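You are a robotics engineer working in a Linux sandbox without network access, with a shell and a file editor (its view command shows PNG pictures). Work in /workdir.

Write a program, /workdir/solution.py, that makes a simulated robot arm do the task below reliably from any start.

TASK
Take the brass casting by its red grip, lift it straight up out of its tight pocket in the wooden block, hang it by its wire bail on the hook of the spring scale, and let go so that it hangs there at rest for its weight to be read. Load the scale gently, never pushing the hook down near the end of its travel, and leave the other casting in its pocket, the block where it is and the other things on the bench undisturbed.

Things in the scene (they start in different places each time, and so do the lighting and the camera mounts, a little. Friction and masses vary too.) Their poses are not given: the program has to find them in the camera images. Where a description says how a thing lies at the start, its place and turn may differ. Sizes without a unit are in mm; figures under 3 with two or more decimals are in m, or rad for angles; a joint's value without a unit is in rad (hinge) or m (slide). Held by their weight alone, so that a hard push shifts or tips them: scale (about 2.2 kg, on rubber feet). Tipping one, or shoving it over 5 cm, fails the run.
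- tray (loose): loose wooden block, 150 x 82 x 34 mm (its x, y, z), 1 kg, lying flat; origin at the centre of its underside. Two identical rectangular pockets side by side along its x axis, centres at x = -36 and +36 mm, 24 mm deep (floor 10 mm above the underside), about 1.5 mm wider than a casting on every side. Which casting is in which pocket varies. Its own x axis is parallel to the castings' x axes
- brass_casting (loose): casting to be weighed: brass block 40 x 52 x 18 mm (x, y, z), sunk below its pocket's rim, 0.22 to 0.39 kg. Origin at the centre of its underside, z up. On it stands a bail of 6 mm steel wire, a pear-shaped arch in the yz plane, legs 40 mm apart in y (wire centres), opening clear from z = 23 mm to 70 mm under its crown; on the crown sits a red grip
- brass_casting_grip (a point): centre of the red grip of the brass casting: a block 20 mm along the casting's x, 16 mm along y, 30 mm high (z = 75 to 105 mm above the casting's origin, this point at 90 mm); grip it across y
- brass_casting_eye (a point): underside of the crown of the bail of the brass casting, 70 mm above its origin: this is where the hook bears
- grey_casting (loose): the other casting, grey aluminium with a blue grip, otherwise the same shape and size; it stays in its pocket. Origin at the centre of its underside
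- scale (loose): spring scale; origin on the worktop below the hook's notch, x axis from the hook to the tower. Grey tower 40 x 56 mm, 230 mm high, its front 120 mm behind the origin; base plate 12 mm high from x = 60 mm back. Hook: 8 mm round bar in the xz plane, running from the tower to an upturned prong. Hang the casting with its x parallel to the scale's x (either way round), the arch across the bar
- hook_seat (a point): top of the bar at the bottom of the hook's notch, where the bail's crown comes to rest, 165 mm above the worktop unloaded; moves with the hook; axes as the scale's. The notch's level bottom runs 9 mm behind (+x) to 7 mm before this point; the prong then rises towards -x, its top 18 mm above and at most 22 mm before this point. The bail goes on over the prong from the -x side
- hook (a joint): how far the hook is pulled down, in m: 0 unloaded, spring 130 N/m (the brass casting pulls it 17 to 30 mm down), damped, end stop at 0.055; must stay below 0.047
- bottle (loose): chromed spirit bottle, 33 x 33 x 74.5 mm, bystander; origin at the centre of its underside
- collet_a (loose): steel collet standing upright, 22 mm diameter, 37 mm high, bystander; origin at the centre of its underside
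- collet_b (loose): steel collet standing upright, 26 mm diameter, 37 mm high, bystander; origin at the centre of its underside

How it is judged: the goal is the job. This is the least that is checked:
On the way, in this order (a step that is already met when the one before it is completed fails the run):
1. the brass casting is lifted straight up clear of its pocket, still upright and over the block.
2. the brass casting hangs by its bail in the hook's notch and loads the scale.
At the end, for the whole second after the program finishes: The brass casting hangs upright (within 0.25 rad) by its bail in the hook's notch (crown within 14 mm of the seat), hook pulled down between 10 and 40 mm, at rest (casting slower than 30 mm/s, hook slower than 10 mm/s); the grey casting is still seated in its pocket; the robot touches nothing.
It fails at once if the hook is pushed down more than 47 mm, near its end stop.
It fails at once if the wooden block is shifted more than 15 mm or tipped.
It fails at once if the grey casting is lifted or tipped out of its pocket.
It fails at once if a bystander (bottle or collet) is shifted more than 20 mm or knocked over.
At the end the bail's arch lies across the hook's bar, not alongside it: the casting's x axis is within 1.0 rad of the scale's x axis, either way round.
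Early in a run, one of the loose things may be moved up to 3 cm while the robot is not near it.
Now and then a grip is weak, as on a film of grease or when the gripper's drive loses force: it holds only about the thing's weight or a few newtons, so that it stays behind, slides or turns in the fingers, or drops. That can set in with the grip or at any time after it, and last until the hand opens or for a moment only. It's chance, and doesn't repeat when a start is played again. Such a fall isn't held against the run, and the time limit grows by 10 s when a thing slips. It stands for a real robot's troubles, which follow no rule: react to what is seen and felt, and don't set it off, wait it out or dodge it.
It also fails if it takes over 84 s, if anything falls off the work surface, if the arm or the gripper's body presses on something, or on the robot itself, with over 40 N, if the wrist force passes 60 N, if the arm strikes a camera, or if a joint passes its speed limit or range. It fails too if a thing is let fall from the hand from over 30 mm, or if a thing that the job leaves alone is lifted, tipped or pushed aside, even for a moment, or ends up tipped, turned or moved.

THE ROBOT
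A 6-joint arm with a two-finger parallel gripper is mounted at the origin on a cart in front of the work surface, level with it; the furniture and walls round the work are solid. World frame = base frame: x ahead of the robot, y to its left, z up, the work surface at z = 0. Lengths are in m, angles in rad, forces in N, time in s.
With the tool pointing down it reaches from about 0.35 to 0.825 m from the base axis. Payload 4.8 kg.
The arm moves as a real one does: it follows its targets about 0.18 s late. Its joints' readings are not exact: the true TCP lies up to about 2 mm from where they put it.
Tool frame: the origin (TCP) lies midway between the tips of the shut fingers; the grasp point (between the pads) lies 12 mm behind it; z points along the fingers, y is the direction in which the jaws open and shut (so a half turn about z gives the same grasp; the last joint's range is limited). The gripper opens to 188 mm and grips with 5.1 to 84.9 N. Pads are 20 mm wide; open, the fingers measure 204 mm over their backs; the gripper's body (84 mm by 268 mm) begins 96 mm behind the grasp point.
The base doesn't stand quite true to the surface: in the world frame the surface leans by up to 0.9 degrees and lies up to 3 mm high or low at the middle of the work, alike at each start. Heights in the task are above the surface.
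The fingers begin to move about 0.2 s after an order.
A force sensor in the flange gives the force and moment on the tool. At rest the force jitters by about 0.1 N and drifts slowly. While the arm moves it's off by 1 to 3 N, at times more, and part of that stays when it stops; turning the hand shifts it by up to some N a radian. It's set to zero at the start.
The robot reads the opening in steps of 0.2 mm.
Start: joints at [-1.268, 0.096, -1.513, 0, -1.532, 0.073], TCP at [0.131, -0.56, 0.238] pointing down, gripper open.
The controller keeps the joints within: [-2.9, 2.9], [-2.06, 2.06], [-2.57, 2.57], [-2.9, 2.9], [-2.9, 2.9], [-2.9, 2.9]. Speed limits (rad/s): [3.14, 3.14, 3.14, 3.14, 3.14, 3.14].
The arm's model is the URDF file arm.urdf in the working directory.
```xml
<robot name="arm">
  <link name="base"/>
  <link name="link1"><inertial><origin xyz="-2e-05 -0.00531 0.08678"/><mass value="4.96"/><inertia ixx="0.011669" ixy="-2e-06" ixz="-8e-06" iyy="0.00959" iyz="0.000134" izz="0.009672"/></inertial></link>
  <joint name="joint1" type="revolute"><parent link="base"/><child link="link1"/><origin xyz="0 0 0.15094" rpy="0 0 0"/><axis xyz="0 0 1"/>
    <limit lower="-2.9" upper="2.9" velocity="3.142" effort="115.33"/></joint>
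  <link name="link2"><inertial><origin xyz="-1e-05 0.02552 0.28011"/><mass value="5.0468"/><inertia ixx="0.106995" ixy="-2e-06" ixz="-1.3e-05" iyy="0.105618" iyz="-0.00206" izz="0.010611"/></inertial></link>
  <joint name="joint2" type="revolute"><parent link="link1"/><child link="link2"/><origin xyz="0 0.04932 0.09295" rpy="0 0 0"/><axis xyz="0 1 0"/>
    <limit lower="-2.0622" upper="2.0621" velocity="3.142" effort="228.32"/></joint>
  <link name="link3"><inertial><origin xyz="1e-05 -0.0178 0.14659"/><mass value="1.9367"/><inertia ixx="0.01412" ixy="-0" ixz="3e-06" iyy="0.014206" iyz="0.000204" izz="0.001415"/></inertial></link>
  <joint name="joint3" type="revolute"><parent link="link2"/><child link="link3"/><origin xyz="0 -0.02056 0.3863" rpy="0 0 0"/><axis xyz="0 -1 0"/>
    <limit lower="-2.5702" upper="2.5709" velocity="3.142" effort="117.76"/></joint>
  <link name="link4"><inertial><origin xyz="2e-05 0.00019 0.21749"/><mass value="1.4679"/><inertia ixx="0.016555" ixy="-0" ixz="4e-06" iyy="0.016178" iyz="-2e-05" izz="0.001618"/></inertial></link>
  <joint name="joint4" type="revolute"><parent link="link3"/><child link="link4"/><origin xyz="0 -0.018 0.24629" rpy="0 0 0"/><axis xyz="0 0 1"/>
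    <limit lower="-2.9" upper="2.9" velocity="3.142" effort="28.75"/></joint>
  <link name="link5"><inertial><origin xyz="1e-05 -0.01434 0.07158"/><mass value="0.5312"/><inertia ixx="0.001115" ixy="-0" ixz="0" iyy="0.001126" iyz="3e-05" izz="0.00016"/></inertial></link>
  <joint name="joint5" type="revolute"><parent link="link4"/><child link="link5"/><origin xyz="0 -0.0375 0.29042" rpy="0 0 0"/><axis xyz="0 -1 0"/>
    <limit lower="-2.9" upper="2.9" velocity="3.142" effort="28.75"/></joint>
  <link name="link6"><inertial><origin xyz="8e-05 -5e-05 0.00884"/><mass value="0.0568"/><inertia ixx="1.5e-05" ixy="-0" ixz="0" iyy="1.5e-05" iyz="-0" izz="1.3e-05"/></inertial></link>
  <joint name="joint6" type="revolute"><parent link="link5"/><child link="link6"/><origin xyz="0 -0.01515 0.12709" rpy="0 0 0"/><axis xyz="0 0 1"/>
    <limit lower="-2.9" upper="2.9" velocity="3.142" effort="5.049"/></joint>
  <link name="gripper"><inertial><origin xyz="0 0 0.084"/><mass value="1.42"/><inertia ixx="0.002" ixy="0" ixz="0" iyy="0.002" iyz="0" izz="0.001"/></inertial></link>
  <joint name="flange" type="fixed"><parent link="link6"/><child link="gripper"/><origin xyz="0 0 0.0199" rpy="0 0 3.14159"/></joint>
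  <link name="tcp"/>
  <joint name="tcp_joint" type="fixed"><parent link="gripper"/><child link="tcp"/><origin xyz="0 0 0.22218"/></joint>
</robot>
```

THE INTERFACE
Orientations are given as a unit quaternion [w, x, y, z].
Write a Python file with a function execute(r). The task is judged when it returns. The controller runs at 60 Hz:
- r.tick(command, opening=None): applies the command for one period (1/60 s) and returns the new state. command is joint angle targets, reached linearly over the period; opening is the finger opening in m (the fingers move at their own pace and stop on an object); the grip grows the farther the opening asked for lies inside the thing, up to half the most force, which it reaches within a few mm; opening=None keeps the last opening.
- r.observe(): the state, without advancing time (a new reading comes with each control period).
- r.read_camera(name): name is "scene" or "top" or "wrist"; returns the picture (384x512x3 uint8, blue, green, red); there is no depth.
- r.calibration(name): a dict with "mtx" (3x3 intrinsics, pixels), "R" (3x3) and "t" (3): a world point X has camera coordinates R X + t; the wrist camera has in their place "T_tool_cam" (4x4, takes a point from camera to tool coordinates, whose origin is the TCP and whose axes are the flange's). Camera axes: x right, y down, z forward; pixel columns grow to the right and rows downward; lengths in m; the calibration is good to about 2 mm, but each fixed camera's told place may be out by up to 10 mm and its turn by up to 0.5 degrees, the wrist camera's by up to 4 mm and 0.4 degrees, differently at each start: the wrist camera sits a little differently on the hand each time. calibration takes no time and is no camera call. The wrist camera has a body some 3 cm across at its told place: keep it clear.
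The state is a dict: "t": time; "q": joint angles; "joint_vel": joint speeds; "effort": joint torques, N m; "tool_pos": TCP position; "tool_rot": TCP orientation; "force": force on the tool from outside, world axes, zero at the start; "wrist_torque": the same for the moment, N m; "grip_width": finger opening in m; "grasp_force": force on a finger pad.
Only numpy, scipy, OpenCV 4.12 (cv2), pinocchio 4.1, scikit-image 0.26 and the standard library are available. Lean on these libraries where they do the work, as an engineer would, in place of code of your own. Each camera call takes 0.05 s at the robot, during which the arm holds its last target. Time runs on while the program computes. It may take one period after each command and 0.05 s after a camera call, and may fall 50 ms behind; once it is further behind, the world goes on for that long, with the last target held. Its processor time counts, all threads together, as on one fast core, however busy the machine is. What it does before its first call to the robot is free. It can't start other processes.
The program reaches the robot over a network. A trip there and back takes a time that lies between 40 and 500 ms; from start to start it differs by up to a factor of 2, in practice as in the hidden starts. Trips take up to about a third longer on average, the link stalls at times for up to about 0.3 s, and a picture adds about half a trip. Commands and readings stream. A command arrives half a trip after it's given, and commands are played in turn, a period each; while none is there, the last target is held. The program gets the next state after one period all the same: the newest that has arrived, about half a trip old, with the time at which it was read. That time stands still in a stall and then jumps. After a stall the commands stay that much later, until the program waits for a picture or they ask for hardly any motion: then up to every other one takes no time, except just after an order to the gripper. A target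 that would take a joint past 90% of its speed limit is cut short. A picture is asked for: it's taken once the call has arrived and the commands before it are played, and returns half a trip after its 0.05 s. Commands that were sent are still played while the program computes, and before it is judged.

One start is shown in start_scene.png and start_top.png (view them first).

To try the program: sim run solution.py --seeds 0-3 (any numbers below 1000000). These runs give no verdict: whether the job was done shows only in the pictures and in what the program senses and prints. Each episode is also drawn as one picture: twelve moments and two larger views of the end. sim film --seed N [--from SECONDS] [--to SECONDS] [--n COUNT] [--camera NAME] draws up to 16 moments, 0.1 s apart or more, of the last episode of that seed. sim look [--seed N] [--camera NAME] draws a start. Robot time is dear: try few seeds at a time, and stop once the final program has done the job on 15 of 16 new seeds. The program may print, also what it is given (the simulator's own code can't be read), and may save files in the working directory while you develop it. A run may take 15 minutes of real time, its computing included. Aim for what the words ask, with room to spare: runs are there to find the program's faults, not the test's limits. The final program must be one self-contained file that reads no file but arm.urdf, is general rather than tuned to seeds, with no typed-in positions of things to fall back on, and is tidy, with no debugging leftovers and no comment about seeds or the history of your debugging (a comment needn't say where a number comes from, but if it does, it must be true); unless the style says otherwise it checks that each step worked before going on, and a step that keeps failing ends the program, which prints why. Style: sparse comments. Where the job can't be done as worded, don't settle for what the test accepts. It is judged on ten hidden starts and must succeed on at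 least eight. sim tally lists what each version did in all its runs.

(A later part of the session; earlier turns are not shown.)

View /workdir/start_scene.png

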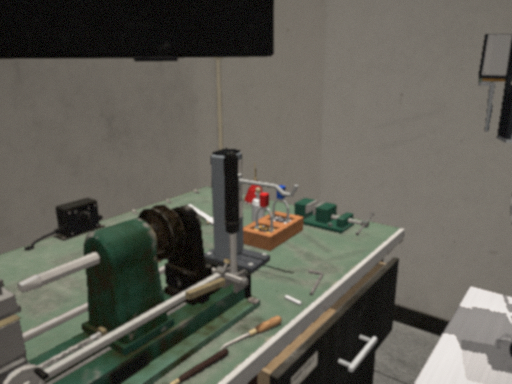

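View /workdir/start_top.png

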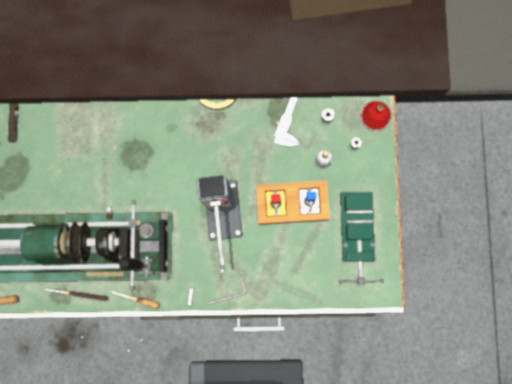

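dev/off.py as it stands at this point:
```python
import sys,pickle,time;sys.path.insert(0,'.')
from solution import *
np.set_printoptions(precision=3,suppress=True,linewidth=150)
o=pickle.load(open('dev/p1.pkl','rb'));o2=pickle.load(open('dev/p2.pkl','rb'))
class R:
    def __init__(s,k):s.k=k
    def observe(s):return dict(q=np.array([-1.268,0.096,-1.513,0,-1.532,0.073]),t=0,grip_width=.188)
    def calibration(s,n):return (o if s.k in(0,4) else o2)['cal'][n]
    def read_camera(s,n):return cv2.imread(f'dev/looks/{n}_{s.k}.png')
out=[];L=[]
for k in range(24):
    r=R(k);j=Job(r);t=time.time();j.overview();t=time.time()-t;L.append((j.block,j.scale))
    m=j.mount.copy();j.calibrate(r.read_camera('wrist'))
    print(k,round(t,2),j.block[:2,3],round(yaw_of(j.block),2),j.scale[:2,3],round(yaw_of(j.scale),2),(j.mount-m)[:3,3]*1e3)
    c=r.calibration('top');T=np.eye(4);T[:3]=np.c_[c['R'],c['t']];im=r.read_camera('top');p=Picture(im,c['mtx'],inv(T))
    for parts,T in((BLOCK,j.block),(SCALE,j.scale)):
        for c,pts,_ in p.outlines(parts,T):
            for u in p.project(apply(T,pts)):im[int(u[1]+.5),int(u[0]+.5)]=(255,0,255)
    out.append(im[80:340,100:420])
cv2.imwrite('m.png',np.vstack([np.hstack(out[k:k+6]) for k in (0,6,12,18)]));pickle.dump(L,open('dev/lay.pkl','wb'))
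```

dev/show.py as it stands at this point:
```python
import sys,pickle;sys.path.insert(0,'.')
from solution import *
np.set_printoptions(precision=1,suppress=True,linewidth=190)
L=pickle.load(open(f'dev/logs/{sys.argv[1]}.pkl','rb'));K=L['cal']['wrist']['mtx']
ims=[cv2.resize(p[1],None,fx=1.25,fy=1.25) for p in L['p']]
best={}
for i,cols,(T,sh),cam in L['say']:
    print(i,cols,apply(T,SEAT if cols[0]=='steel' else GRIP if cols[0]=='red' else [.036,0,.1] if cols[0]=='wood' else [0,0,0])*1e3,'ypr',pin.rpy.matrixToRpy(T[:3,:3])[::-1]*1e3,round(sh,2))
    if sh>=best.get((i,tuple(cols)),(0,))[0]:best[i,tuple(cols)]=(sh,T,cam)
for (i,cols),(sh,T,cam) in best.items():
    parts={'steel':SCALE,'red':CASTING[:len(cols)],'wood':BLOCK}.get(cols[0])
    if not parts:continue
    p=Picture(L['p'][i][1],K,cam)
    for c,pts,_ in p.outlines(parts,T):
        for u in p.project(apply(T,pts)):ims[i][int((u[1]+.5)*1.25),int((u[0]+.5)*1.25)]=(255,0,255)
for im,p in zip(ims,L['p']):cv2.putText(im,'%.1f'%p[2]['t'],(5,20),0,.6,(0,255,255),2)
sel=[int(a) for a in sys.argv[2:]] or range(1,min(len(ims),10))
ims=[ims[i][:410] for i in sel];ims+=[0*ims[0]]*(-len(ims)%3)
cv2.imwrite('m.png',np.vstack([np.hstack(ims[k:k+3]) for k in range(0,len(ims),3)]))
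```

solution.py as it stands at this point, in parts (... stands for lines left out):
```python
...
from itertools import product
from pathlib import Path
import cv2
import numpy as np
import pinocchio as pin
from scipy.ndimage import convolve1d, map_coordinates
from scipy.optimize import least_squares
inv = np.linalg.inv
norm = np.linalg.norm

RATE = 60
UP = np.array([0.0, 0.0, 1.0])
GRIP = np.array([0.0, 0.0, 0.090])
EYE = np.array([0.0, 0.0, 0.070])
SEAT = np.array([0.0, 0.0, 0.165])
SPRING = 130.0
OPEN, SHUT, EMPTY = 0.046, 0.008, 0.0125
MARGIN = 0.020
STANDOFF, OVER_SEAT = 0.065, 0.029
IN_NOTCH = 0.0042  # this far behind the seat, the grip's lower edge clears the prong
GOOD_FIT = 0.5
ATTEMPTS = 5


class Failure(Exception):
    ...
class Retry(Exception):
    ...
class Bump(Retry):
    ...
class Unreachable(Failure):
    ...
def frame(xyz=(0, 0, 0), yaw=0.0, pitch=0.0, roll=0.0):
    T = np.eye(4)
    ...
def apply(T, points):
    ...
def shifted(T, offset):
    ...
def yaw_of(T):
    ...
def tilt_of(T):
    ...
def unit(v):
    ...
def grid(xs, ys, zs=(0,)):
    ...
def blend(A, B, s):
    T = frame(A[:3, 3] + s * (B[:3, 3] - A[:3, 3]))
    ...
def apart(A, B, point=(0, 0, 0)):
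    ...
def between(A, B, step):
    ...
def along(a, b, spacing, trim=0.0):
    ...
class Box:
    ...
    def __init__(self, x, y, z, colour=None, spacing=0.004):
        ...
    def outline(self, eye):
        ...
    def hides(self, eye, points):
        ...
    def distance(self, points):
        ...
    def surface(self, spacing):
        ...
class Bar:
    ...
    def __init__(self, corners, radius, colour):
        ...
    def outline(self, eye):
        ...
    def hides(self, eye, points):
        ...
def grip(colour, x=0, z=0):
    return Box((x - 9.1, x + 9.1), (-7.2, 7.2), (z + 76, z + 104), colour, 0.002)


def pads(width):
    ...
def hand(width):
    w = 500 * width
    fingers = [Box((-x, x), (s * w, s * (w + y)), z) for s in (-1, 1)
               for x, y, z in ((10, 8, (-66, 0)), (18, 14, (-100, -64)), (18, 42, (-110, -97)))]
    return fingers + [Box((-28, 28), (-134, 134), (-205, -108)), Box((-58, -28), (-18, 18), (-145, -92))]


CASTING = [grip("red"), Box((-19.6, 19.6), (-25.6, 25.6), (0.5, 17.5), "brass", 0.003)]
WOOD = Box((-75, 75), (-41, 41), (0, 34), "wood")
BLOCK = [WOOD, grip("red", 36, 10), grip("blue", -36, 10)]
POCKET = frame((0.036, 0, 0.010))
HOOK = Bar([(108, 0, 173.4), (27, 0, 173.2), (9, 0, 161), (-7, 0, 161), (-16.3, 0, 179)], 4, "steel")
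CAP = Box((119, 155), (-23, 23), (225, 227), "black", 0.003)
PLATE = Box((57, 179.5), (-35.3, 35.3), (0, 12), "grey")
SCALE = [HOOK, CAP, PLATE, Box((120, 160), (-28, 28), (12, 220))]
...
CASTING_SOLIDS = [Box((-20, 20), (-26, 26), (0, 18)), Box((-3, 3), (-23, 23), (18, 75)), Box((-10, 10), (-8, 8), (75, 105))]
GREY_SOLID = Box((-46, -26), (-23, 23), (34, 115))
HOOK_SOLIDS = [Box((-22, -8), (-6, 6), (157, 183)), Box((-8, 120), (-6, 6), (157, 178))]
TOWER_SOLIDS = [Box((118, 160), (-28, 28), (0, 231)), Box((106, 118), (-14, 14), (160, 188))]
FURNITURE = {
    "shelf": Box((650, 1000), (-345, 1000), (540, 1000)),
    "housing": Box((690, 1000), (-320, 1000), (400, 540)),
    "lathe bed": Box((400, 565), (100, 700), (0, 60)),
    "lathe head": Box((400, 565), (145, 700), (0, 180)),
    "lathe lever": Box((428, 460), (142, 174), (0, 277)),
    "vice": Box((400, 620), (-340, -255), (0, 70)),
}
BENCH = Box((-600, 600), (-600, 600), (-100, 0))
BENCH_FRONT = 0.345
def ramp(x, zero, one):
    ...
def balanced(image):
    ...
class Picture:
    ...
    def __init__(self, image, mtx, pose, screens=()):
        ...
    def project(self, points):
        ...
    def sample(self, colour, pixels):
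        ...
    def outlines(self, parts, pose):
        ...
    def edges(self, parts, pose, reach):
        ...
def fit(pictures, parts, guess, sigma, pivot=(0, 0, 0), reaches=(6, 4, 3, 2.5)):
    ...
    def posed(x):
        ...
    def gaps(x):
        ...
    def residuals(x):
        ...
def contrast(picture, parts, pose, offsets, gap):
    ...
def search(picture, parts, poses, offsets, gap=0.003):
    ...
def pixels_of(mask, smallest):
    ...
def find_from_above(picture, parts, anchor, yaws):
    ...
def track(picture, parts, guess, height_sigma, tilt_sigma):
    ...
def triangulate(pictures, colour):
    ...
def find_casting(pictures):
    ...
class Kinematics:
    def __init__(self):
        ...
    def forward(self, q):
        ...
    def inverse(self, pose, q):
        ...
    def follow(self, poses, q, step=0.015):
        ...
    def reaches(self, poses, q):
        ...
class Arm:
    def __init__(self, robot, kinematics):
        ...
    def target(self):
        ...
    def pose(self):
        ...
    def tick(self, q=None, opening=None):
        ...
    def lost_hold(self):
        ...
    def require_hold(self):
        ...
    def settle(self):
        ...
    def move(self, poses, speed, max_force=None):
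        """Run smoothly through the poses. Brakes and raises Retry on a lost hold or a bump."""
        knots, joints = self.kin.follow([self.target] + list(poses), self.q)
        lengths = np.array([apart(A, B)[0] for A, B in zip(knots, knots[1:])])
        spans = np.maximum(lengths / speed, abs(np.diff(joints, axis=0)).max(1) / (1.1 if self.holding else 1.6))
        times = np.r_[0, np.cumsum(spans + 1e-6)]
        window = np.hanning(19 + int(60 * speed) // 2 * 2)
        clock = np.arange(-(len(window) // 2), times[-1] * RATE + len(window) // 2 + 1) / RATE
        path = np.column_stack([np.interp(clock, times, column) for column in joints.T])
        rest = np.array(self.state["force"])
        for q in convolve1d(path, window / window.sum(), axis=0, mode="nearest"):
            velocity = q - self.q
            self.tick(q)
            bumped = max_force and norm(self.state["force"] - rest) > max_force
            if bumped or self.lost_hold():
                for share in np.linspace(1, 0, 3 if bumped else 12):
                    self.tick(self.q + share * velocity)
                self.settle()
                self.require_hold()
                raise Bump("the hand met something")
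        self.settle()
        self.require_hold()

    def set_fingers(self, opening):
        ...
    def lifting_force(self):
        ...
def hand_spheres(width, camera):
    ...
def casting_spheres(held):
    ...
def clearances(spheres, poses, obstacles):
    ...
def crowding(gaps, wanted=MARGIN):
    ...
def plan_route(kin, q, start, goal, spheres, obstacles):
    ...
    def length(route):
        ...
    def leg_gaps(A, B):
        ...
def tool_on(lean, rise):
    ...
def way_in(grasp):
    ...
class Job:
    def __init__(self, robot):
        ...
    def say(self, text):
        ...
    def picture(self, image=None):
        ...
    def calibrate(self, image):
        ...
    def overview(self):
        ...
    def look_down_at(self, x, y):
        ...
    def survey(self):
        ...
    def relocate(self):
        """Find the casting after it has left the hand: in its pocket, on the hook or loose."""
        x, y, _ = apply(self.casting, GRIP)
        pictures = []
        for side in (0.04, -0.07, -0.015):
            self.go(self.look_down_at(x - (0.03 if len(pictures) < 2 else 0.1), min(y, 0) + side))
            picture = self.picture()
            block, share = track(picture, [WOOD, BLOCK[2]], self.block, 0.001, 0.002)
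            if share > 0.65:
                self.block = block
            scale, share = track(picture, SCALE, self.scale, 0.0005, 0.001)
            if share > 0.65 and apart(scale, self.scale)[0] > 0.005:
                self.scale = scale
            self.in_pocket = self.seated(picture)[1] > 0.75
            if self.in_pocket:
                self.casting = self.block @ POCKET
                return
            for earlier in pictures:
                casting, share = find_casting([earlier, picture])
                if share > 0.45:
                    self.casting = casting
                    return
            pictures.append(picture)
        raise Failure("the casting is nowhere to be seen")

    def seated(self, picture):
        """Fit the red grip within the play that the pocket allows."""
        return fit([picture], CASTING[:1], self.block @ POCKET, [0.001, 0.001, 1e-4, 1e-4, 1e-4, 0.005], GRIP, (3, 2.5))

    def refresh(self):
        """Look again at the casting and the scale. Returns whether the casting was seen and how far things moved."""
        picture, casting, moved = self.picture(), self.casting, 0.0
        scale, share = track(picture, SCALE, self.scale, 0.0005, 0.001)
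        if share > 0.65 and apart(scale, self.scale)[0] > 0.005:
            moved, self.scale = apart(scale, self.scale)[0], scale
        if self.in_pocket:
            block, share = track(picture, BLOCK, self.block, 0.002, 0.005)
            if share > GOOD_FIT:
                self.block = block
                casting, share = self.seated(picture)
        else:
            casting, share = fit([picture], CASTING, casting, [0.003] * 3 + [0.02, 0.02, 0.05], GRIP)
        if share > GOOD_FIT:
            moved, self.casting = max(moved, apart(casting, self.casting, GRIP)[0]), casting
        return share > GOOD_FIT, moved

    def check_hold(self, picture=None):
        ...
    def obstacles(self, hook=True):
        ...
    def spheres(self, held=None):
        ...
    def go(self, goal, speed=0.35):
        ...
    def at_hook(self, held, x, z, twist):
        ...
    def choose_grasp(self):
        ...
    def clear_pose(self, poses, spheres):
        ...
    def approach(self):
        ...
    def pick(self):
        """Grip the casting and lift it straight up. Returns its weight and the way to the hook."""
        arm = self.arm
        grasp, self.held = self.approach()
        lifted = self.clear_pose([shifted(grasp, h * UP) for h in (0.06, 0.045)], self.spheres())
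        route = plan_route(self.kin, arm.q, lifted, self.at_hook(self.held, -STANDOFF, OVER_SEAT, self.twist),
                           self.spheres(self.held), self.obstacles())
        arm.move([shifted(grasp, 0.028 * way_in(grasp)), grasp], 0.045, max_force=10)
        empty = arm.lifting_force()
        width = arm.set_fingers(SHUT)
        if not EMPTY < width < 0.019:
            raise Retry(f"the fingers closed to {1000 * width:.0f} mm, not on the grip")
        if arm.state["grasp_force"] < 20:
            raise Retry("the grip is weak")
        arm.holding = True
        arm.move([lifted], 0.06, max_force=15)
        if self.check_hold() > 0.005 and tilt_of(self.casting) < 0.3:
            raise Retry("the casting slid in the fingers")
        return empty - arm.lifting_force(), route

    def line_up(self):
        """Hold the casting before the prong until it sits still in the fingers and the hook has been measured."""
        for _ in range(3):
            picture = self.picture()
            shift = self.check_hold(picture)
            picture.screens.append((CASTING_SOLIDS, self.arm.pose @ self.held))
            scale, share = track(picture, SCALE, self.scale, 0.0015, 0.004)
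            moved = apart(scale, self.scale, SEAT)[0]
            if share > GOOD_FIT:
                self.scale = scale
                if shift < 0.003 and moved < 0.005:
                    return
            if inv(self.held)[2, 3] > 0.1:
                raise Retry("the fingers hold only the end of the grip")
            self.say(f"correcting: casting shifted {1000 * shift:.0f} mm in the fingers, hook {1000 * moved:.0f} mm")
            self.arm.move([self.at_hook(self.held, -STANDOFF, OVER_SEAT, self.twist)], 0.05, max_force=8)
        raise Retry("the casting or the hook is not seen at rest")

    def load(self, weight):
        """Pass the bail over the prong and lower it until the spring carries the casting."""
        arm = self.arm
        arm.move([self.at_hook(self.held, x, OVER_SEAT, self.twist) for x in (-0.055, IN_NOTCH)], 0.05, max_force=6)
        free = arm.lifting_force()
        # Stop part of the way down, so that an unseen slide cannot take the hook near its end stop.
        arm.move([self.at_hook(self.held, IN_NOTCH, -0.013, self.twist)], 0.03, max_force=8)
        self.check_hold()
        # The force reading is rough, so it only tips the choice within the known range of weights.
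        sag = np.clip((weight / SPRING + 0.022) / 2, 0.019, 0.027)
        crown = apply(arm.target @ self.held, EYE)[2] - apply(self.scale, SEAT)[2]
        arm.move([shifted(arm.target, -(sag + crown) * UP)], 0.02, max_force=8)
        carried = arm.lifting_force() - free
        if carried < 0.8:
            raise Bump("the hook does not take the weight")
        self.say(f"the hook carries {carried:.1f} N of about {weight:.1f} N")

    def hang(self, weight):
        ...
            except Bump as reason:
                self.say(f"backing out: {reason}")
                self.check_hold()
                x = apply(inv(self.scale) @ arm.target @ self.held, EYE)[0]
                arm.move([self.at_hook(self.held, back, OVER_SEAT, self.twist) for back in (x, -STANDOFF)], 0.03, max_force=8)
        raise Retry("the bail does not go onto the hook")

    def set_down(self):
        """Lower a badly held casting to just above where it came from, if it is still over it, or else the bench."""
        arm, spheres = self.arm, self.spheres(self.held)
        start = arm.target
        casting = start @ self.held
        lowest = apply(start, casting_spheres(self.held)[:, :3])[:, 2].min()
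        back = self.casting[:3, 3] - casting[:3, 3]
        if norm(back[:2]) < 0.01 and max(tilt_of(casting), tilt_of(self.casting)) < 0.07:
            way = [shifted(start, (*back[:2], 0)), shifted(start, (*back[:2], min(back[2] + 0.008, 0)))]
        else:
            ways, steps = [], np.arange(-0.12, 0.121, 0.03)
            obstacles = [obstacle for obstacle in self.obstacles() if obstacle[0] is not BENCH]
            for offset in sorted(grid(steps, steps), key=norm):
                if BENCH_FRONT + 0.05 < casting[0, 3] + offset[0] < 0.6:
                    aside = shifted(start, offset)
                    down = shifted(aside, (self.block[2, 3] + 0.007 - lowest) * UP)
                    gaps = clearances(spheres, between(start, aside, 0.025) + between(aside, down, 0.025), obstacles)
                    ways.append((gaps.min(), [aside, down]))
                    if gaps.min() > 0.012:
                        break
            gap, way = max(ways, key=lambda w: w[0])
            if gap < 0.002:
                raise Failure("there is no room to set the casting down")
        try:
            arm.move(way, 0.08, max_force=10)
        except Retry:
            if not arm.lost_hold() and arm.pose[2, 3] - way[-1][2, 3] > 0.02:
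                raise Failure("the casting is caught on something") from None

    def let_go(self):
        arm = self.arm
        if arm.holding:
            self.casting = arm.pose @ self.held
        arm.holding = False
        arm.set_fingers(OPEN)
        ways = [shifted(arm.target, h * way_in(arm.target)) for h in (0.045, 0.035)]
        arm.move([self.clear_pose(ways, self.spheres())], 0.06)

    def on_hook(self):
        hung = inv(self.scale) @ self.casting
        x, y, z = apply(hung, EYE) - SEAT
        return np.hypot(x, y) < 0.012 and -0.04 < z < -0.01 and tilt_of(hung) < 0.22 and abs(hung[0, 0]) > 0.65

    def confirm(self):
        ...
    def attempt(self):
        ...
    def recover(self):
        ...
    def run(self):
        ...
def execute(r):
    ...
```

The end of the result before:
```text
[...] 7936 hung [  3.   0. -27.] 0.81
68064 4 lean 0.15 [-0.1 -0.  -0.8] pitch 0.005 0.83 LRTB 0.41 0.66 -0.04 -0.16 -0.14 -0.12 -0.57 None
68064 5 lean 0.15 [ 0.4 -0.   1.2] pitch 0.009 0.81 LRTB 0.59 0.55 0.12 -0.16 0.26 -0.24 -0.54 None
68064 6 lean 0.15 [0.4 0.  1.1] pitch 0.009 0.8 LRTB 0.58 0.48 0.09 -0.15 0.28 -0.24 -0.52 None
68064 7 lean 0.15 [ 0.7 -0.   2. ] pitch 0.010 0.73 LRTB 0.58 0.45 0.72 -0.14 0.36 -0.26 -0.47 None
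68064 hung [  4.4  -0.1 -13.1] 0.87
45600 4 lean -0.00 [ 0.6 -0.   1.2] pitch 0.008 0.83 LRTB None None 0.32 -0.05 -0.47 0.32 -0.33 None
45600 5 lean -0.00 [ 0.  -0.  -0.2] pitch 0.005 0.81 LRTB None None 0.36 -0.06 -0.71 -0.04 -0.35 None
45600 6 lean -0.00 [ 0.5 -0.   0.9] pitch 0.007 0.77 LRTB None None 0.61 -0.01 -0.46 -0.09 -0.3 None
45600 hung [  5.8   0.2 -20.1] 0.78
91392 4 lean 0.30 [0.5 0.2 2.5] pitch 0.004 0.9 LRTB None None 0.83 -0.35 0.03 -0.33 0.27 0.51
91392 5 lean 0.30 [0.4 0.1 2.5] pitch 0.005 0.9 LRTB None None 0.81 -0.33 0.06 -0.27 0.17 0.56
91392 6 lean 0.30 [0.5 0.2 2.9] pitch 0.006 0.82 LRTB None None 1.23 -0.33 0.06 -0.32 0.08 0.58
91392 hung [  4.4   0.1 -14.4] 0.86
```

```bash
cd /workdir; python3 - <<'E'
v=open('solution.py').read()
v=v.replace("Box((x - 9.1, x + 9.1), (-7.2, 7.2)","Box((x - 9.25, x + 9.25), (-7.55, 7.55)").replace("Box((-19.6, 19.6), (-25.6, 25.6)","Box((-19.4, 19.4), (-25.5, 25.5)")
v=v.replace("-0.04 < z < -0.01 and","-0.04 < z < -0.008 and")
i=v.index("            bumped = max_force");j=v.index("        self.settle()\n        self.require_hold()")
v=v[:i]+'''            if max_force and norm(self.state["force"] - rest) > max_force:
                # The targets have run ahead of the arm: take them back to where it touched.
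                for back in np.linspace(self.q, self.state["q"], 8):
                    self.tick(back)
                self.settle()
                self.require_hold()
                raise Bump("the hand met something")
            if self.lost_hold():
                for share in np.linspace(1, 0, 12):
                    self.tick(self.q + share * velocity)
                break
'''+v[j:]
i=v.index("    def set_down(");j=v.index("    def let_go(")
v=v[:i]+'''    def set_down(self):
        """Lower a badly held casting to just above the nearest free spot on the bench."""
        arm, spheres = self.arm, self.spheres(self.held)
        start = arm.target
        lowest = apply(start, casting_spheres(self.held)[:, :3])[:, 2].min()
        obstacles = [obstacle for obstacle in self.obstacles() if obstacle[0] is not BENCH]
        here = clearances(spheres, [start], obstacles)
        ways, steps = [], np.arange(-0.125, 0.126, 0.025)
        for offset in sorted(grid(steps, steps), key=norm):
            if not BENCH_FRONT + 0.05 < (start @ self.held)[0, 3] + offset[0] < 0.6:
                continue
            aside = shifted(start, offset)
            down = shifted(aside, (self.block[2, 3] + 0.009 - lowest) * UP)
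            if (clearances(spheres, between(start, aside, 0.02), obstacles) < np.minimum(here - 0.002, 0.01)).any():
                continue
            ways.append((clearances(spheres, between(aside, down, 0.03)[1:] + [down], obstacles).min(), aside, down))
            if ways[-1][0] > 0.015:
                break
        gap, aside, down = max(ways, key=lambda way: way[0], default=(0, None, None))
        if gap < 0.003:
            raise Failure("there is no room to set the casting down")
        try:
            arm.move([aside, shifted(down, 0.012 * UP)], 0.08, max_force=8)
            arm.move([down], 0.02, max_force=6)
        except Retry:
            if not arm.lost_hold() and arm.pose[2, 3] - down[2, 3] > 0.02:
                raise Failure("the casting is caught on something") from None

'''+v[j:]
v=v.replace("            picture = self.picture()\n            block, share = track(picture, [WOOD","            self.arm.set_fingers(0.14)\n            picture = self.picture()\n            block, share = track(picture, [WOOD")
v=v.replace("self.go(self.look_down_at(x - (0.03 if len(pictures) < 2 else 0.1), min(y, 0) + side))","self.go(self.look_down_at(x - back, min(y, 0) + side))").replace("for side in (0.04, -0.07, -0.015):","for back, side in ((0.04, 0.04), (0.04, -0.06), (0.11, -0.01)):")
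v=v.replace("arm.move([lifted], 0.06, max_force=15)","arm.move([lifted], 0.045, max_force=15)")
v=v.replace("if self.check_hold() > 0.005 and","if self.check_hold() > 0.006 and").replace("if shift < 0.003 and moved","if shift < 0.0035 and moved")
open('solution.py','w').write(v)
E
python3 dev/inh.py 43776 7936 68064 45600 91392 | cut -c1-70; OMP_NUM_THREADS=1 python3 dev/off.py | cut -c1-100 | head -24; cat solution.py dev/tail.py > dev/rec.py; sim run dev/rec.py --seeds 5-10
```

```text
43776 5 lean 0.15 [ 0.1  0.  -0.6] pitch 0.000 0.85 LRTB -0.08 0.07 0.
43776 6 lean 0.15 [ 0.1 -0.  -0.2] pitch 0.001 0.83 LRTB -0.2 -0.05 0.
43776 7 lean 0.15 [ 0.2  0.  -0.5] pitch 0.001 0.8 LRTB -0.15 -0.03 0.
43776 hung [  2.8   0.1 -23.3] 0.91
7936 4 lean 0.00 [-0.4 -0.  -1.7] pitch 0.005 0.82 LRTB None None 0.44
7936 hung [  2.4   0.2 -29.3] 0.86
68064 4 lean 0.15 [-0.4 -0.1 -2. ] pitch 0.002 0.83 LRTB -0.25 -0.01 -
68064 5 lean 0.15 [-0.1 -0.  -0.9] pitch 0.004 0.84 LRTB -0.07 -0.09 0
68064 6 lean 0.15 [-0.1  0.  -0.9] pitch 0.004 0.84 LRTB -0.08 -0.15 0
68064 7 lean 0.15 [ 0.1 -0.  -0.3] pitch 0.005 0.75 LRTB -0.08 -0.21 0
68064 hung [  4.   -0.1 -15.3] 0.9
45600 4 lean -0.00 [ 0.3 -0.1  0.4] pitch 0.005 0.83 LRTB None None 0.
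45600 5 lean -0.00 [-0.  -0.  -0.5] pitch 0.002 0.82 LRTB None None 0.
45600 6 lean -0.00 [ 0.4 -0.1  0.5] pitch 0.005 0.79 LRTB None None 0.
45600 hung [  5.    0.2 -23. ] 0.85
91392 4 lean 0.30 [0.4 0.1 1.3] pitch 0.001 0.89 LRTB None None 0.48 -
91392 5 lean 0.30 [0.4 0.1 1.4] pitch 0.002 0.89 LRTB None None 0.45 -
91392 6 lean 0.30 [0.4 0.2 1.1] pitch 0.002 0.79 LRTB None None 0.86 -
91392 hung [  4.4   0.1 -12.9] 0.86
0 0.36 [ 0.451 -0.134] -2.74 [ 0.446 -0.   ] 0.36 [ 3.505 -0.828  1.11 ]
1 0.34 [ 0.561 -0.086] 2.86 [0.482 0.024] 0.09 [2.934 2.974 0.67 ]
2 0.32 [ 0.55  -0.126] -0.66 [0.55  0.009] 0.51 [ 4.306 -0.324 -0.513]
3 0.32 [ 0.495 -0.091] -0.26 [0.514 0.064] -0.36 [1.23  0.252 1.78 ]
4 0.32 [ 0.527 -0.085] -0.18 [0.474 0.06 ] 0.09 [ 0.46   0.254 -2.94 ]
5 0.32 [ 0.501 -0.128] 1.42 [0.517 0.072] 0.06 [-1.524 -0.659 -1.468]
6 0.33 [ 0.479 -0.135] -0.26 [0.511 0.036] -0.39 [ 1.642 -0.898  3.005]
7 0.33 [ 0.583 -0.068] 1.5 [0.551 0.088] 0.15 [1.563 1.304 0.966]
8 0.32 [ 0.459 -0.1  ] -1.7 [0.532 0.051] -0.48 [2.388 1.599 0.863]
9 0.31 [ 0.532 -0.141] 2.22 [0.569 0.076] 0.03 [ 1.297 -1.403  1.168]
10 0.31 [ 0.482 -0.137] 0.14 [0.475 0.028] -0.45 [ 3.563  2.86  -1.952]
11 0.3 [ 0.508 -0.127] 1.74 [0.508 0.019] 0.21 [ 4.388 -1.027 -1.437]
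12 0.31 [ 0.512 -0.085] 1.18 [0.522 0.076] -0.09 [0.227 0.751 2.671]
13 0.31 [ 0.499 -0.016] 2.06 [0.543 0.068] 0.15 [ 1.521 -1.782  1.85 ]
14 0.29 [ 0.451 -0.094] 1.26 [0.511 0.029] -0.18 [ 3.042 -0.504  0.72 ]
15 0.29 [ 0.475 -0.021] -1.38 [0.541 0.1  ] -0.03 [0.927 4.018 2.684]
16 0.31 [ 0.537 -0.125] 0.94 [0.554 0.068] 0.36 [3.555 0.912 2.159]
17 0.31 [ 0.452 -0.133] -2.1 [ 0.565 -0.024] 0.0 [-0.885  0.934  2.695]
18 0.32 [ 0.575 -0.044] -1.7 [0.557 0.08 ] 0.42 [ 3.748 -0.234  2.705]
19 0.3 [ 0.543 -0.111] -2.18 [0.522 0.044] -0.09 [2.284 2.469 0.084]
20 0.3 [ 0.49  -0.089] -1.78 [0.526 0.072] -0.12 [1.336 0.169 1.671]
21 0.28 [ 0.484 -0.113] 2.22 [ 0.509 -0.02 ] 0.06 [0.103 0.074 1.101]
22 0.29 [ 0.501 -0.08 ] -1.54 [0.522 0.02 ] -0.12 [ 2.753 -0.232 -1.245]
23 0.29 [ 0.581 -0.064] 1.66 [0.537 0.088] 0.06 [ 2.489 -0.151  3.28 ]
seed 5: ran (36.68 s, 1.43 s of it while the program computed)
  peaks (forces smoothed over 0.04 s; joint_speed as a share of its limit): {'wrist_N': 3.43, 'joint_speed': 0.51}
  printed:
      8.8 s  something has been moved
     29.4 s  the hook carries 3.6 N of about 2.9 N
     35.1 s  done: at rest 5 mm from the seat, 14 mm down, tilt 0.01
    dev/logs/89952.pkl
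seed 6: ran (34.54 s, 1.07 s of it while the program computed)
  peaks (forces smoothed over 0.04 s; joint_speed as a share of its limit): {'wrist_N': 4.54, 'joint_speed': 0.26}
  printed:
     27.8 s  the hook carries 3.2 N of about 3.0 N
     32.9 s  done: at rest 5 mm from the seat, 20 mm down, tilt 0.01
    dev/logs/71680.pkl
seed 7: ran (35.31 s, 1.27 s of it while the program computed)
  peaks (forces smoothed over 0.04 s; joint_speed as a share of its limit): {'wrist_N': 4.88, 'joint_speed': 0.51}
  printed:
     28.5 s  the hook carries 4.5 N of about 3.9 N
     33.7 s  done: at rest 4 mm from the seat, 18 mm down, tilt 0.01
    dev/logs/63616.pkl
seed 8: ran (37.38 s, 1.72 s of it while the program computed)
  peaks (forces smoothed over 0.04 s; joint_speed as a share of its limit): {'wrist_N': 5.88, 'joint_speed': 0.51}
  printed:
      8.6 s  something has been moved
     22.6 s  correcting: casting shifted 1 mm in the fingers, hook 9 mm
     31.2 s  the hook carries 3.5 N of about 3.4 N
     35.8 s  done: at rest 5 mm from the seat, 19 mm down, tilt 0.01
    dev/logs/23808.pkl
seed 9: ran (31.47 s, 1.21 s of it while the program computed)
  peaks (forces smoothed over 0.04 s; joint_speed as a share of its limit): {'wrist_N': 4.28, 'joint_speed': 0.47}
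  printed:
     25.1 s  the hook carries 3.4 N of about 2.5 N
     29.9 s  done: at rest 4 mm from the seat, 17 mm down, tilt 0.01
    dev/logs/56608.pkl
seed 10: ran (36.03 s, 1.55 s of it while the program computed)
  peaks (forces smoothed over 0.04 s; joint_speed as a share of its limit): {'wrist_N': 4.7, 'joint_speed': 0.36}
  printed:
      8.4 s  something has been moved
     29.6 s  the hook carries 3.6 N of about 3.7 N
     34.5 s  done: at rest 5 mm from the seat, 22 mm down, tilt 0.02
    dev/logs/56000.pkl
seed 5 drawn, picture: /workdir/pics/film_14_5.png
seed 6 drawn, picture: /workdir/pics/film_14_6.png
seed 7 drawn, picture: /workdir/pics/film_14_7.png
seed 8 drawn, picture: /workdir/pics/film_14_8.png
seed 9 drawn, picture: /workdir/pics/film_14_9.png
seed 10 drawn, picture: /workdir/pics/film_14_10.png
6 run
```

```bash
cd /workdir; python3 dev/show.py 23808 | grep steel; cat > dev/chk.py <<'E'
import sys,pickle;sys.path.insert(0,'.')
from solution import *
np.set_printoptions(precision=1,suppress=True,linewidth=190)
kin=Kinematics()
for n in sys.argv[1:]:
    L=pickle.load(open(f'dev/logs/{n}.pkl','rb'));K=L['cal']['wrist']['mtx'];S=L['say']
    def pic(i):
        st=L['p'][i][2];return Picture(L['p'][i][1],K,[c for k,_,_,c in S if k==i][-1],[(hand(st['grip_width']),kin.forward(st['q']))])
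    idx=sorted({i for i,c,_,_ in S if c==['red','brass'] and L['p'][i][2]['grip_width']<.02})
    B=[r[0] for i,c,r,_ in S if c[0]=='wood' and i<idx[0]][-1];sg=[.005,.005,1e-4,1e-4,1e-4,.05]
    b0,_=fit([pic(idx[0]-1)],[WOOD],B,sg);b1,s1=fit([pic(idx[0])],[WOOD],B,sg)
    sc=[r[0] for k,c,r,_ in S if c[0]=='steel' and r[1]>.5][-1];p=pic(len(L['p'])-1);C=S[-1][2][0]
    s2,q2=fit([p],SCALE[1:],sc,sg)
    p.screens+=[(CASTING_SOLIDS,C)]
    # carriage end of the bar gives the sag by parallax
    t0=L['p'][idx[-2]][2]['t'];t1=L['p'][-4][2]['t'];held=inv(kin.forward(L['p'][idx[-1]][2]['q']))@[r[0] for k,c,r,_ in S if k==idx[-1]][-1]
    zz=np.array([[(apply(inv(sc)@kin.forward(s['q'])@held,EYE)-SEAT)[2]*1e3,s['force'][2],np.abs(s['joint_vel']).max(),s['grasp_force'],*s['force'][:2]] for s,q,o in L['s'] if t0<s['t']<t1])
    h=zz[zz[:,3]>30];rest=h[h[:,2]<.006];m=lambda a:a[:,[0,1,4,5]].mean(0) if len(a) else np.zeros(4)
    f0=m(rest[rest[:,0]>20]);e=m(zz[(zz[:,3]<1)&(zz[:,0]<-10)][8:])
    f=lambda a:(a-f0*[0,1,1,1])
    print(n,'block',(b1-b0)[:2,3]*1e3,'%.3f %.2f'%(yaw_of(b1)-yaw_of(b0),s1),'scale',(s2-sc)[:2,3]*1e3,'| z,Fz,Fx,Fy',f(m(rest[abs(rest[:,0]+13)<3])),f(m(rest[rest[:,0]<-17])),'released',f(e)[1:],'hung %.1f'%((apply(inv(sc)@C,EYE)-SEAT)[2]*1e3))
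E
python3 dev/chk.py 68064 45600 91392 89952 71680 63616 23808 56608 56000
```

View /workdir/m.png

```text
1 ['steel', 'black', 'grey', None] [568.7  39.  158. ] ypr [-484.5  -10.8   -0.7] 0.16
1 ['steel', 'black', 'grey', None] [577.5  47.9 166.9] ypr [-485.6    7.8   -0.7] 0.98
2 ['steel', 'black', 'grey', None] [578.9  51.4 166.9] ypr [-491.     7.8   -0.8] 0.65
2 ['steel', 'black', 'grey', None] [581.6  55.1 166.9] ypr [-520.5    7.8   -1. ] 0.8
3 ['steel', 'black', 'grey', None] [581.6  55.1 166.9] ypr [-520.5    7.8   -1. ] 0.0
3 ['steel', 'black', 'grey', None] [578.6  91.1 166.9] ypr [-720.5    7.4   -2.5] 0.0
4 ['steel', 'black', 'grey', None] [581.6  55.1 166.9] ypr [-520.5    7.8   -1. ] 0.0
4 ['steel', 'black', 'grey', None] [536.6  10.1 166.9] ypr [-760.5    7.3   -2.8] 0.0
6 ['steel', 'black', 'grey', None] [577.   47.4 167.3] ypr [-479.7    7.5   -0.2] 0.94
6 ['steel', 'black', 'grey', None] [577.   47.4 167.3] ypr [-479.8    7.4   -0.3] 0.94
7 ['steel', 'black', 'grey', None] [576.9  47.5 167.5] ypr [-482.2    7.6    0. ] 0.89
7 ['steel', 'black', 'grey', None] [576.9  47.5 167.5] ypr [-482.2    7.6    0. ] 0.89
68064 block [ 0.1 -0.1] -0.002 1.00 scale [0.1 0.2] | z,Fz,Fx,Fy [-12.    2.5   0.1   0.2] [-22.8   3.7  -0.7   0.8] released [2.2 0.  0.3] hung -12.7
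45600 block [-0.1 -0.1] 0.002 1.00 scale [0.4 0.7] | z,Fz,Fx,Fy [-12.5   1.7   0.2   0.8] [-24.8   3.4   0.1   0.8] released [ 3.1  0.1 -0.5] hung -20.9
91392 block [-0.5 -0.1] 0.003 1.00 scale [-0.3  0.9] | z,Fz,Fx,Fy [-12.1   2.3   0.1   2. ] [-23.8   3.9  -0.2   2.1] released [2.2 0.2 0.1] hung -13.7
89952 block [-0.1 -0.3] -0.001 1.00 scale [0.3 0.5] | z,Fz,Fx,Fy [-13.7   2.4  -0.5   0.6] [-22.1   3.5  -0.7   1.3] released [ 2.4 -0.2  0.2] hung -14.0
71680 block [-0.3 -0.1] -0.001 1.00 scale [0.4 0.8] | z,Fz,Fx,Fy [-12.8   1.8   0.7   1. ] [-22.2   3.2   0.2   1.4] released [2.5 0.2 0.1] hung -20.2
63616 block [-0.3 -0.2] 0.004 1.00 scale [-0.5  0.4] | z,Fz,Fx,Fy [-12.8   2.2   0.1   1.5] [-25.7   4.3  -0.8   2.4] released [3.1 0.2 0.3] hung -18.5
23808 block [-0.6  0.1] -0.006 1.00 scale [0.2 0.5] | z,Fz,Fx,Fy [-12.6   2.2   0.3   0.2] [-24.    3.4   0.2   1.2] released [ 2.7  0.3 -0.4] hung -19.1
56608 block [ 0.1 -0.3] 0.001 0.93 scale [0.2 0.7] | z,Fz,Fx,Fy [-13.4   2.2   0.2   0.7] [-20.4   3.3  -0.3   1.5] released [ 2.3 -0.   0.2] hung -16.9
56000 block [-0.1  0. ] -0.002 0.99 scale [-0.3  0.9] | z,Fz,Fx,Fy [-12.1   1.9   0.4   0.5] [-25.2   3.6  -0.1   0.7] released [ 3.1  0.2 -0.1] hung -21.6
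```

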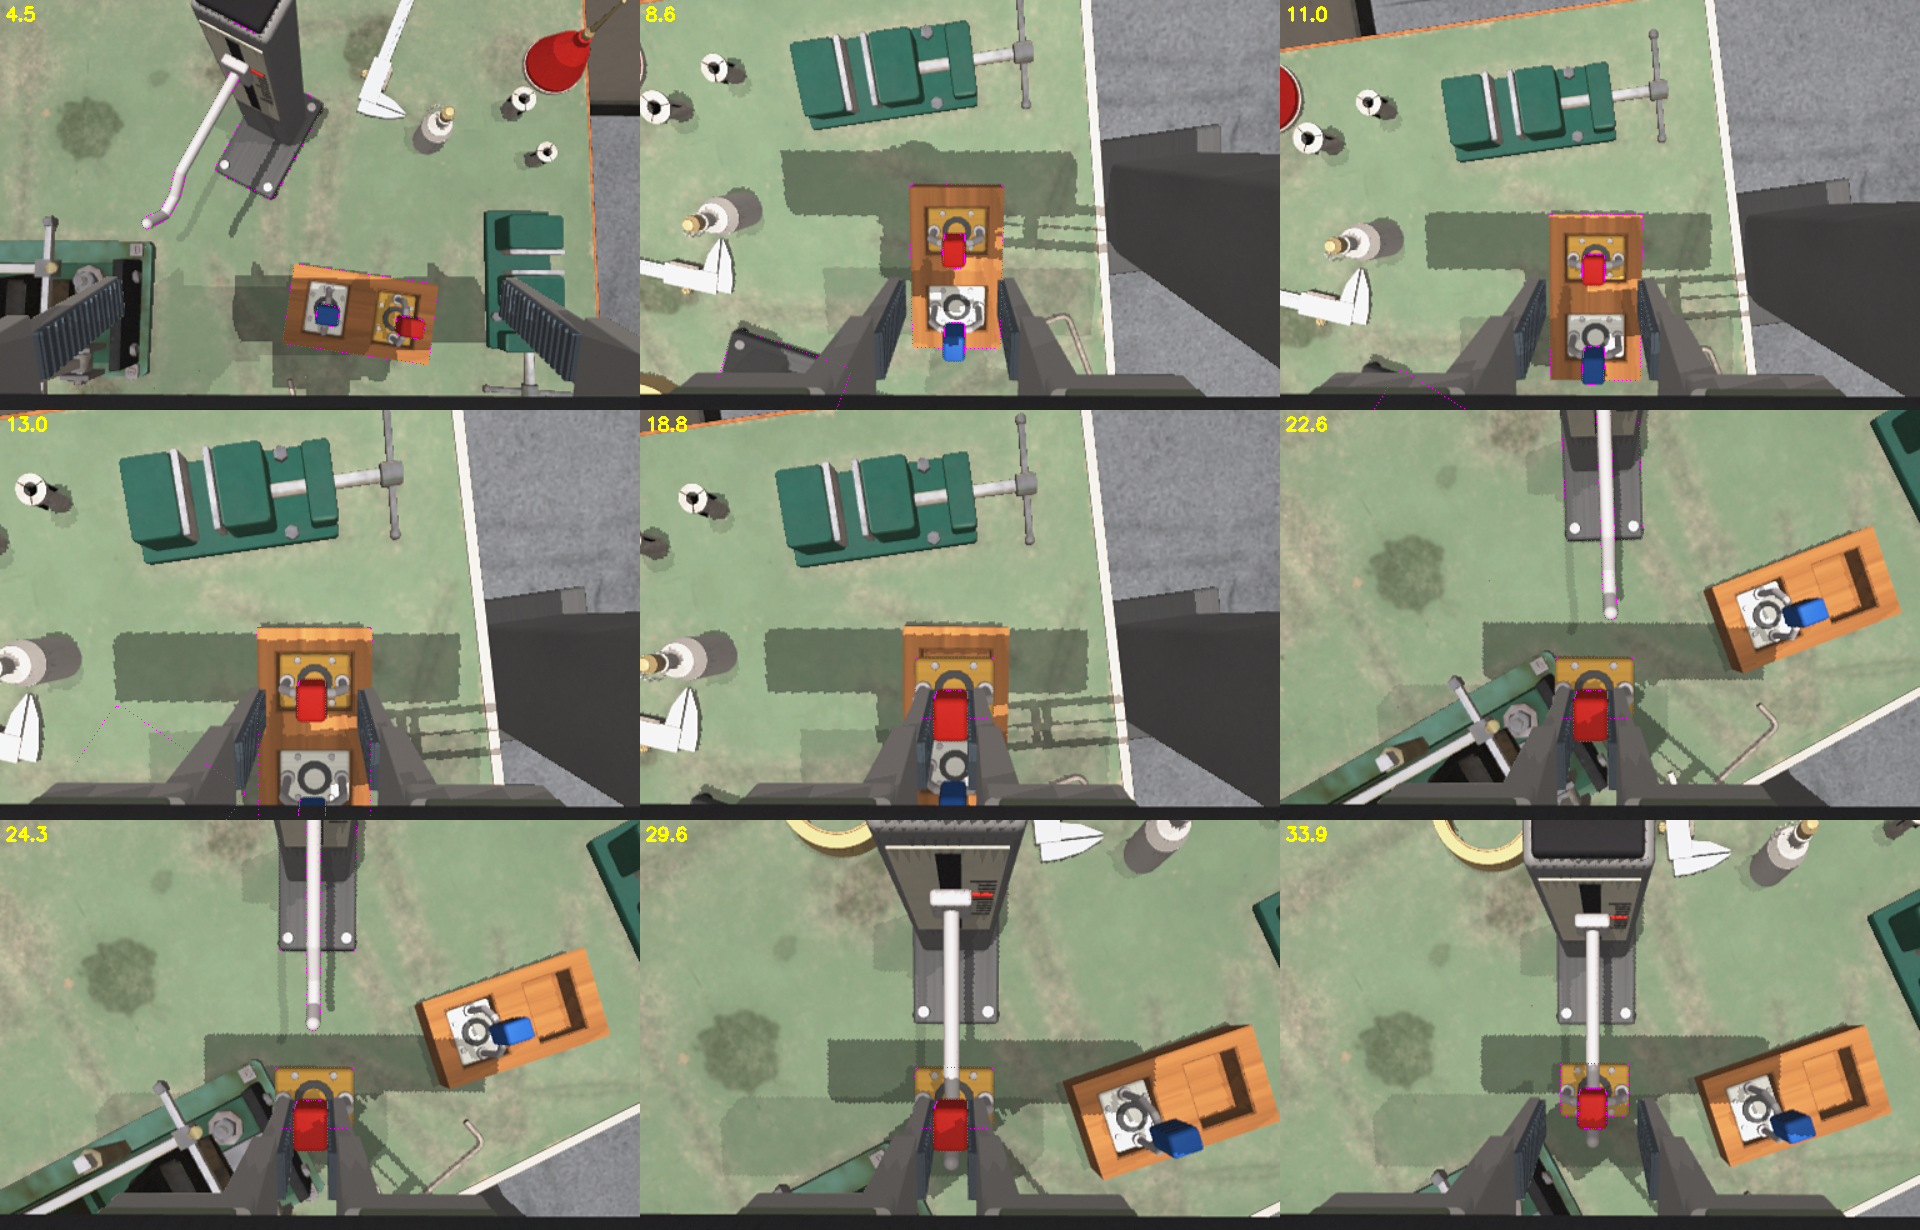

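```bash
cd /workdir; python3 - <<'E'
v=open('solution.py').read()
v=v.replace('''        picture, casting, moved = self.picture(), self.casting, 0.0
        scale, share = track(picture, SCALE, self.scale, 0.0005, 0.001)
        if share > 0.65 and apart(scale, self.scale)[0] > 0.005:
            moved, self.scale = apart(scale, self.scale)[0], scale
''','''        picture, casting = self.picture(), self.casting
        moved = self.watch_scale(picture)
''')
v=v.replace('''            scale, share = track(picture, SCALE, self.scale, 0.0005, 0.001)
            if share > 0.65 and apart(scale, self.scale)[0] > 0.005:
                self.scale = scale
''','''            self.watch_scale(picture)
''')
v=v.replace('''    def seated(''','''    def watch_scale(self, picture):
        """Follow the scale if enough of it is in view to show that it was moved. Returns by how much."""
        scale, share = track(picture, SCALE, self.scale, 0.0005, 0.001)
        moved = apart(scale, self.scale)[0]
        if share < 0.65 or moved < 0.005 or sum(len(points) for _, points, _ in picture.outlines(SCALE, scale)) < 60:
            return 0.0
        self.scale = scale
        return moved

    def seated(''')
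i=v.index("        # Stop part of the way");j=v.index("        carried = arm.lifting_force() - free\n")
v=v[:i]+'''        # Stop part of the way down, so that an unseen slide cannot take the hook near its end stop.
        arm.move([self.at_hook(self.held, IN_NOTCH, -0.010, self.twist)], 0.03, max_force=8)
        self.check_hold()
        sag = (apply(self.scale, SEAT) - apply(arm.target @ self.held, EYE))[2]
        left = (weight - (arm.lifting_force() - free)) / SPRING
        arm.move([shifted(arm.target, (sag - np.clip(sag + left, 0.014, 0.027)) * UP)], 0.02, max_force=8)
'''+v[j:]
v=v.replace("return empty - arm.lifting_force(), route","return empty - arm.lifting_force() - LIFT_BIAS, route")
v=v.replace("SPRING = 130.0\n","SPRING = 130.0\nLIFT_BIAS = 0.6  # a load reads about this many newtons too heavy just after a lift\n")
open('solution.py','w').write(v)
E
cat > dev/mk.py <<'E'
import sys
phase,delay,op,dur,side=sys.argv[1],*map(float,sys.argv[2:6])
hook=f'''
    st=dict(n=None,done=False)
    _move=Arm.move
    def move(self,poses,speed,max_force=None):
        tag={{0.045:'lift',0.16:'carry',0.05:'thread',0.03:'lower'}}.get(speed)
        if self.holding and tag=={phase!r} and st['n'] is None:st['n']=0
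        return _move(self,poses,speed,max_force)
    Arm.move=move
    _tick=P.tick
    def tick(self,q,o=None):
        if st['n'] is not None and not st['done']:
            st['n']+=1
            if st['n']==int({delay}*60):o={op};print('INJECT',r.observe()['t'])
            if st['n']==int(({delay}+{dur})*60):o=SHUT;st['done']=True
        return _tick(self,q,o)
    P.tick=tick
    if {side}:
        _run=Job.run
        def run(self):
            _run(self);s=apply(self.scale,SEAT);y=yaw_of(self.scale)
            self.arm.move([shifted(self.arm.target,(-.02,-.06,.05))],.1);self.arm.set_fingers(.12)
            g=frame(s,y)@frame((0,-.05,.03),-1.57,1.15,np.pi)
            self.arm.move([shifted(g,(0,-.03,.05)),g],.1);self.picture()
        Job.run=run
'''
open('dev/inj.py','w').write(open('solution.py').read()+open('dev/tail.py').read().replace('    #HOOKS\n',hook))
E
python3 dev/mk.py carry 1.3 0.022 0.35 1; sim run dev/inj.py --seeds 6;python3 dev/mk.py lift 1.0 0.022 0.35 0; sim run dev/inj.py --seeds 11
```

```text
seed 6: ran (65.14 s, 2.07 s of it while the program computed)
  peaks (forces smoothed over 0.04 s; joint_speed as a share of its limit): {'wrist_N': 4.42, 'joint_speed': 0.5}
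  printed:
    INJECT 18.6417
     19.9 s  trying again: the casting slipped out of the fingers
     51.2 s  the hook carries 2.8 N of about 2.7 N
     57.0 s  done: at rest 4 mm from the seat, 20 mm down, tilt 0.02
    dev/logs/71680.pkl
seed 6 drawn, picture: /workdir/pics/film_15_6.png
1 run
seed 11: ran (47.1 s, 1.8 s of it while the program computed)
  peaks (forces smoothed over 0.04 s; joint_speed as a share of its limit): {'wrist_N': 4.5, 'joint_speed': 0.53}
  printed:
    INJECT 13.9667
     15.2 s  trying again: the casting slipped out of the fingers
     41.6 s  the hook carries 2.4 N of about 2.4 N
     45.6 s  done: at rest 5 mm from the seat, 15 mm down, tilt 0.02
    dev/logs/17984.pkl
seed 11 drawn, picture: /workdir/pics/film_16_11.png
1 run
```

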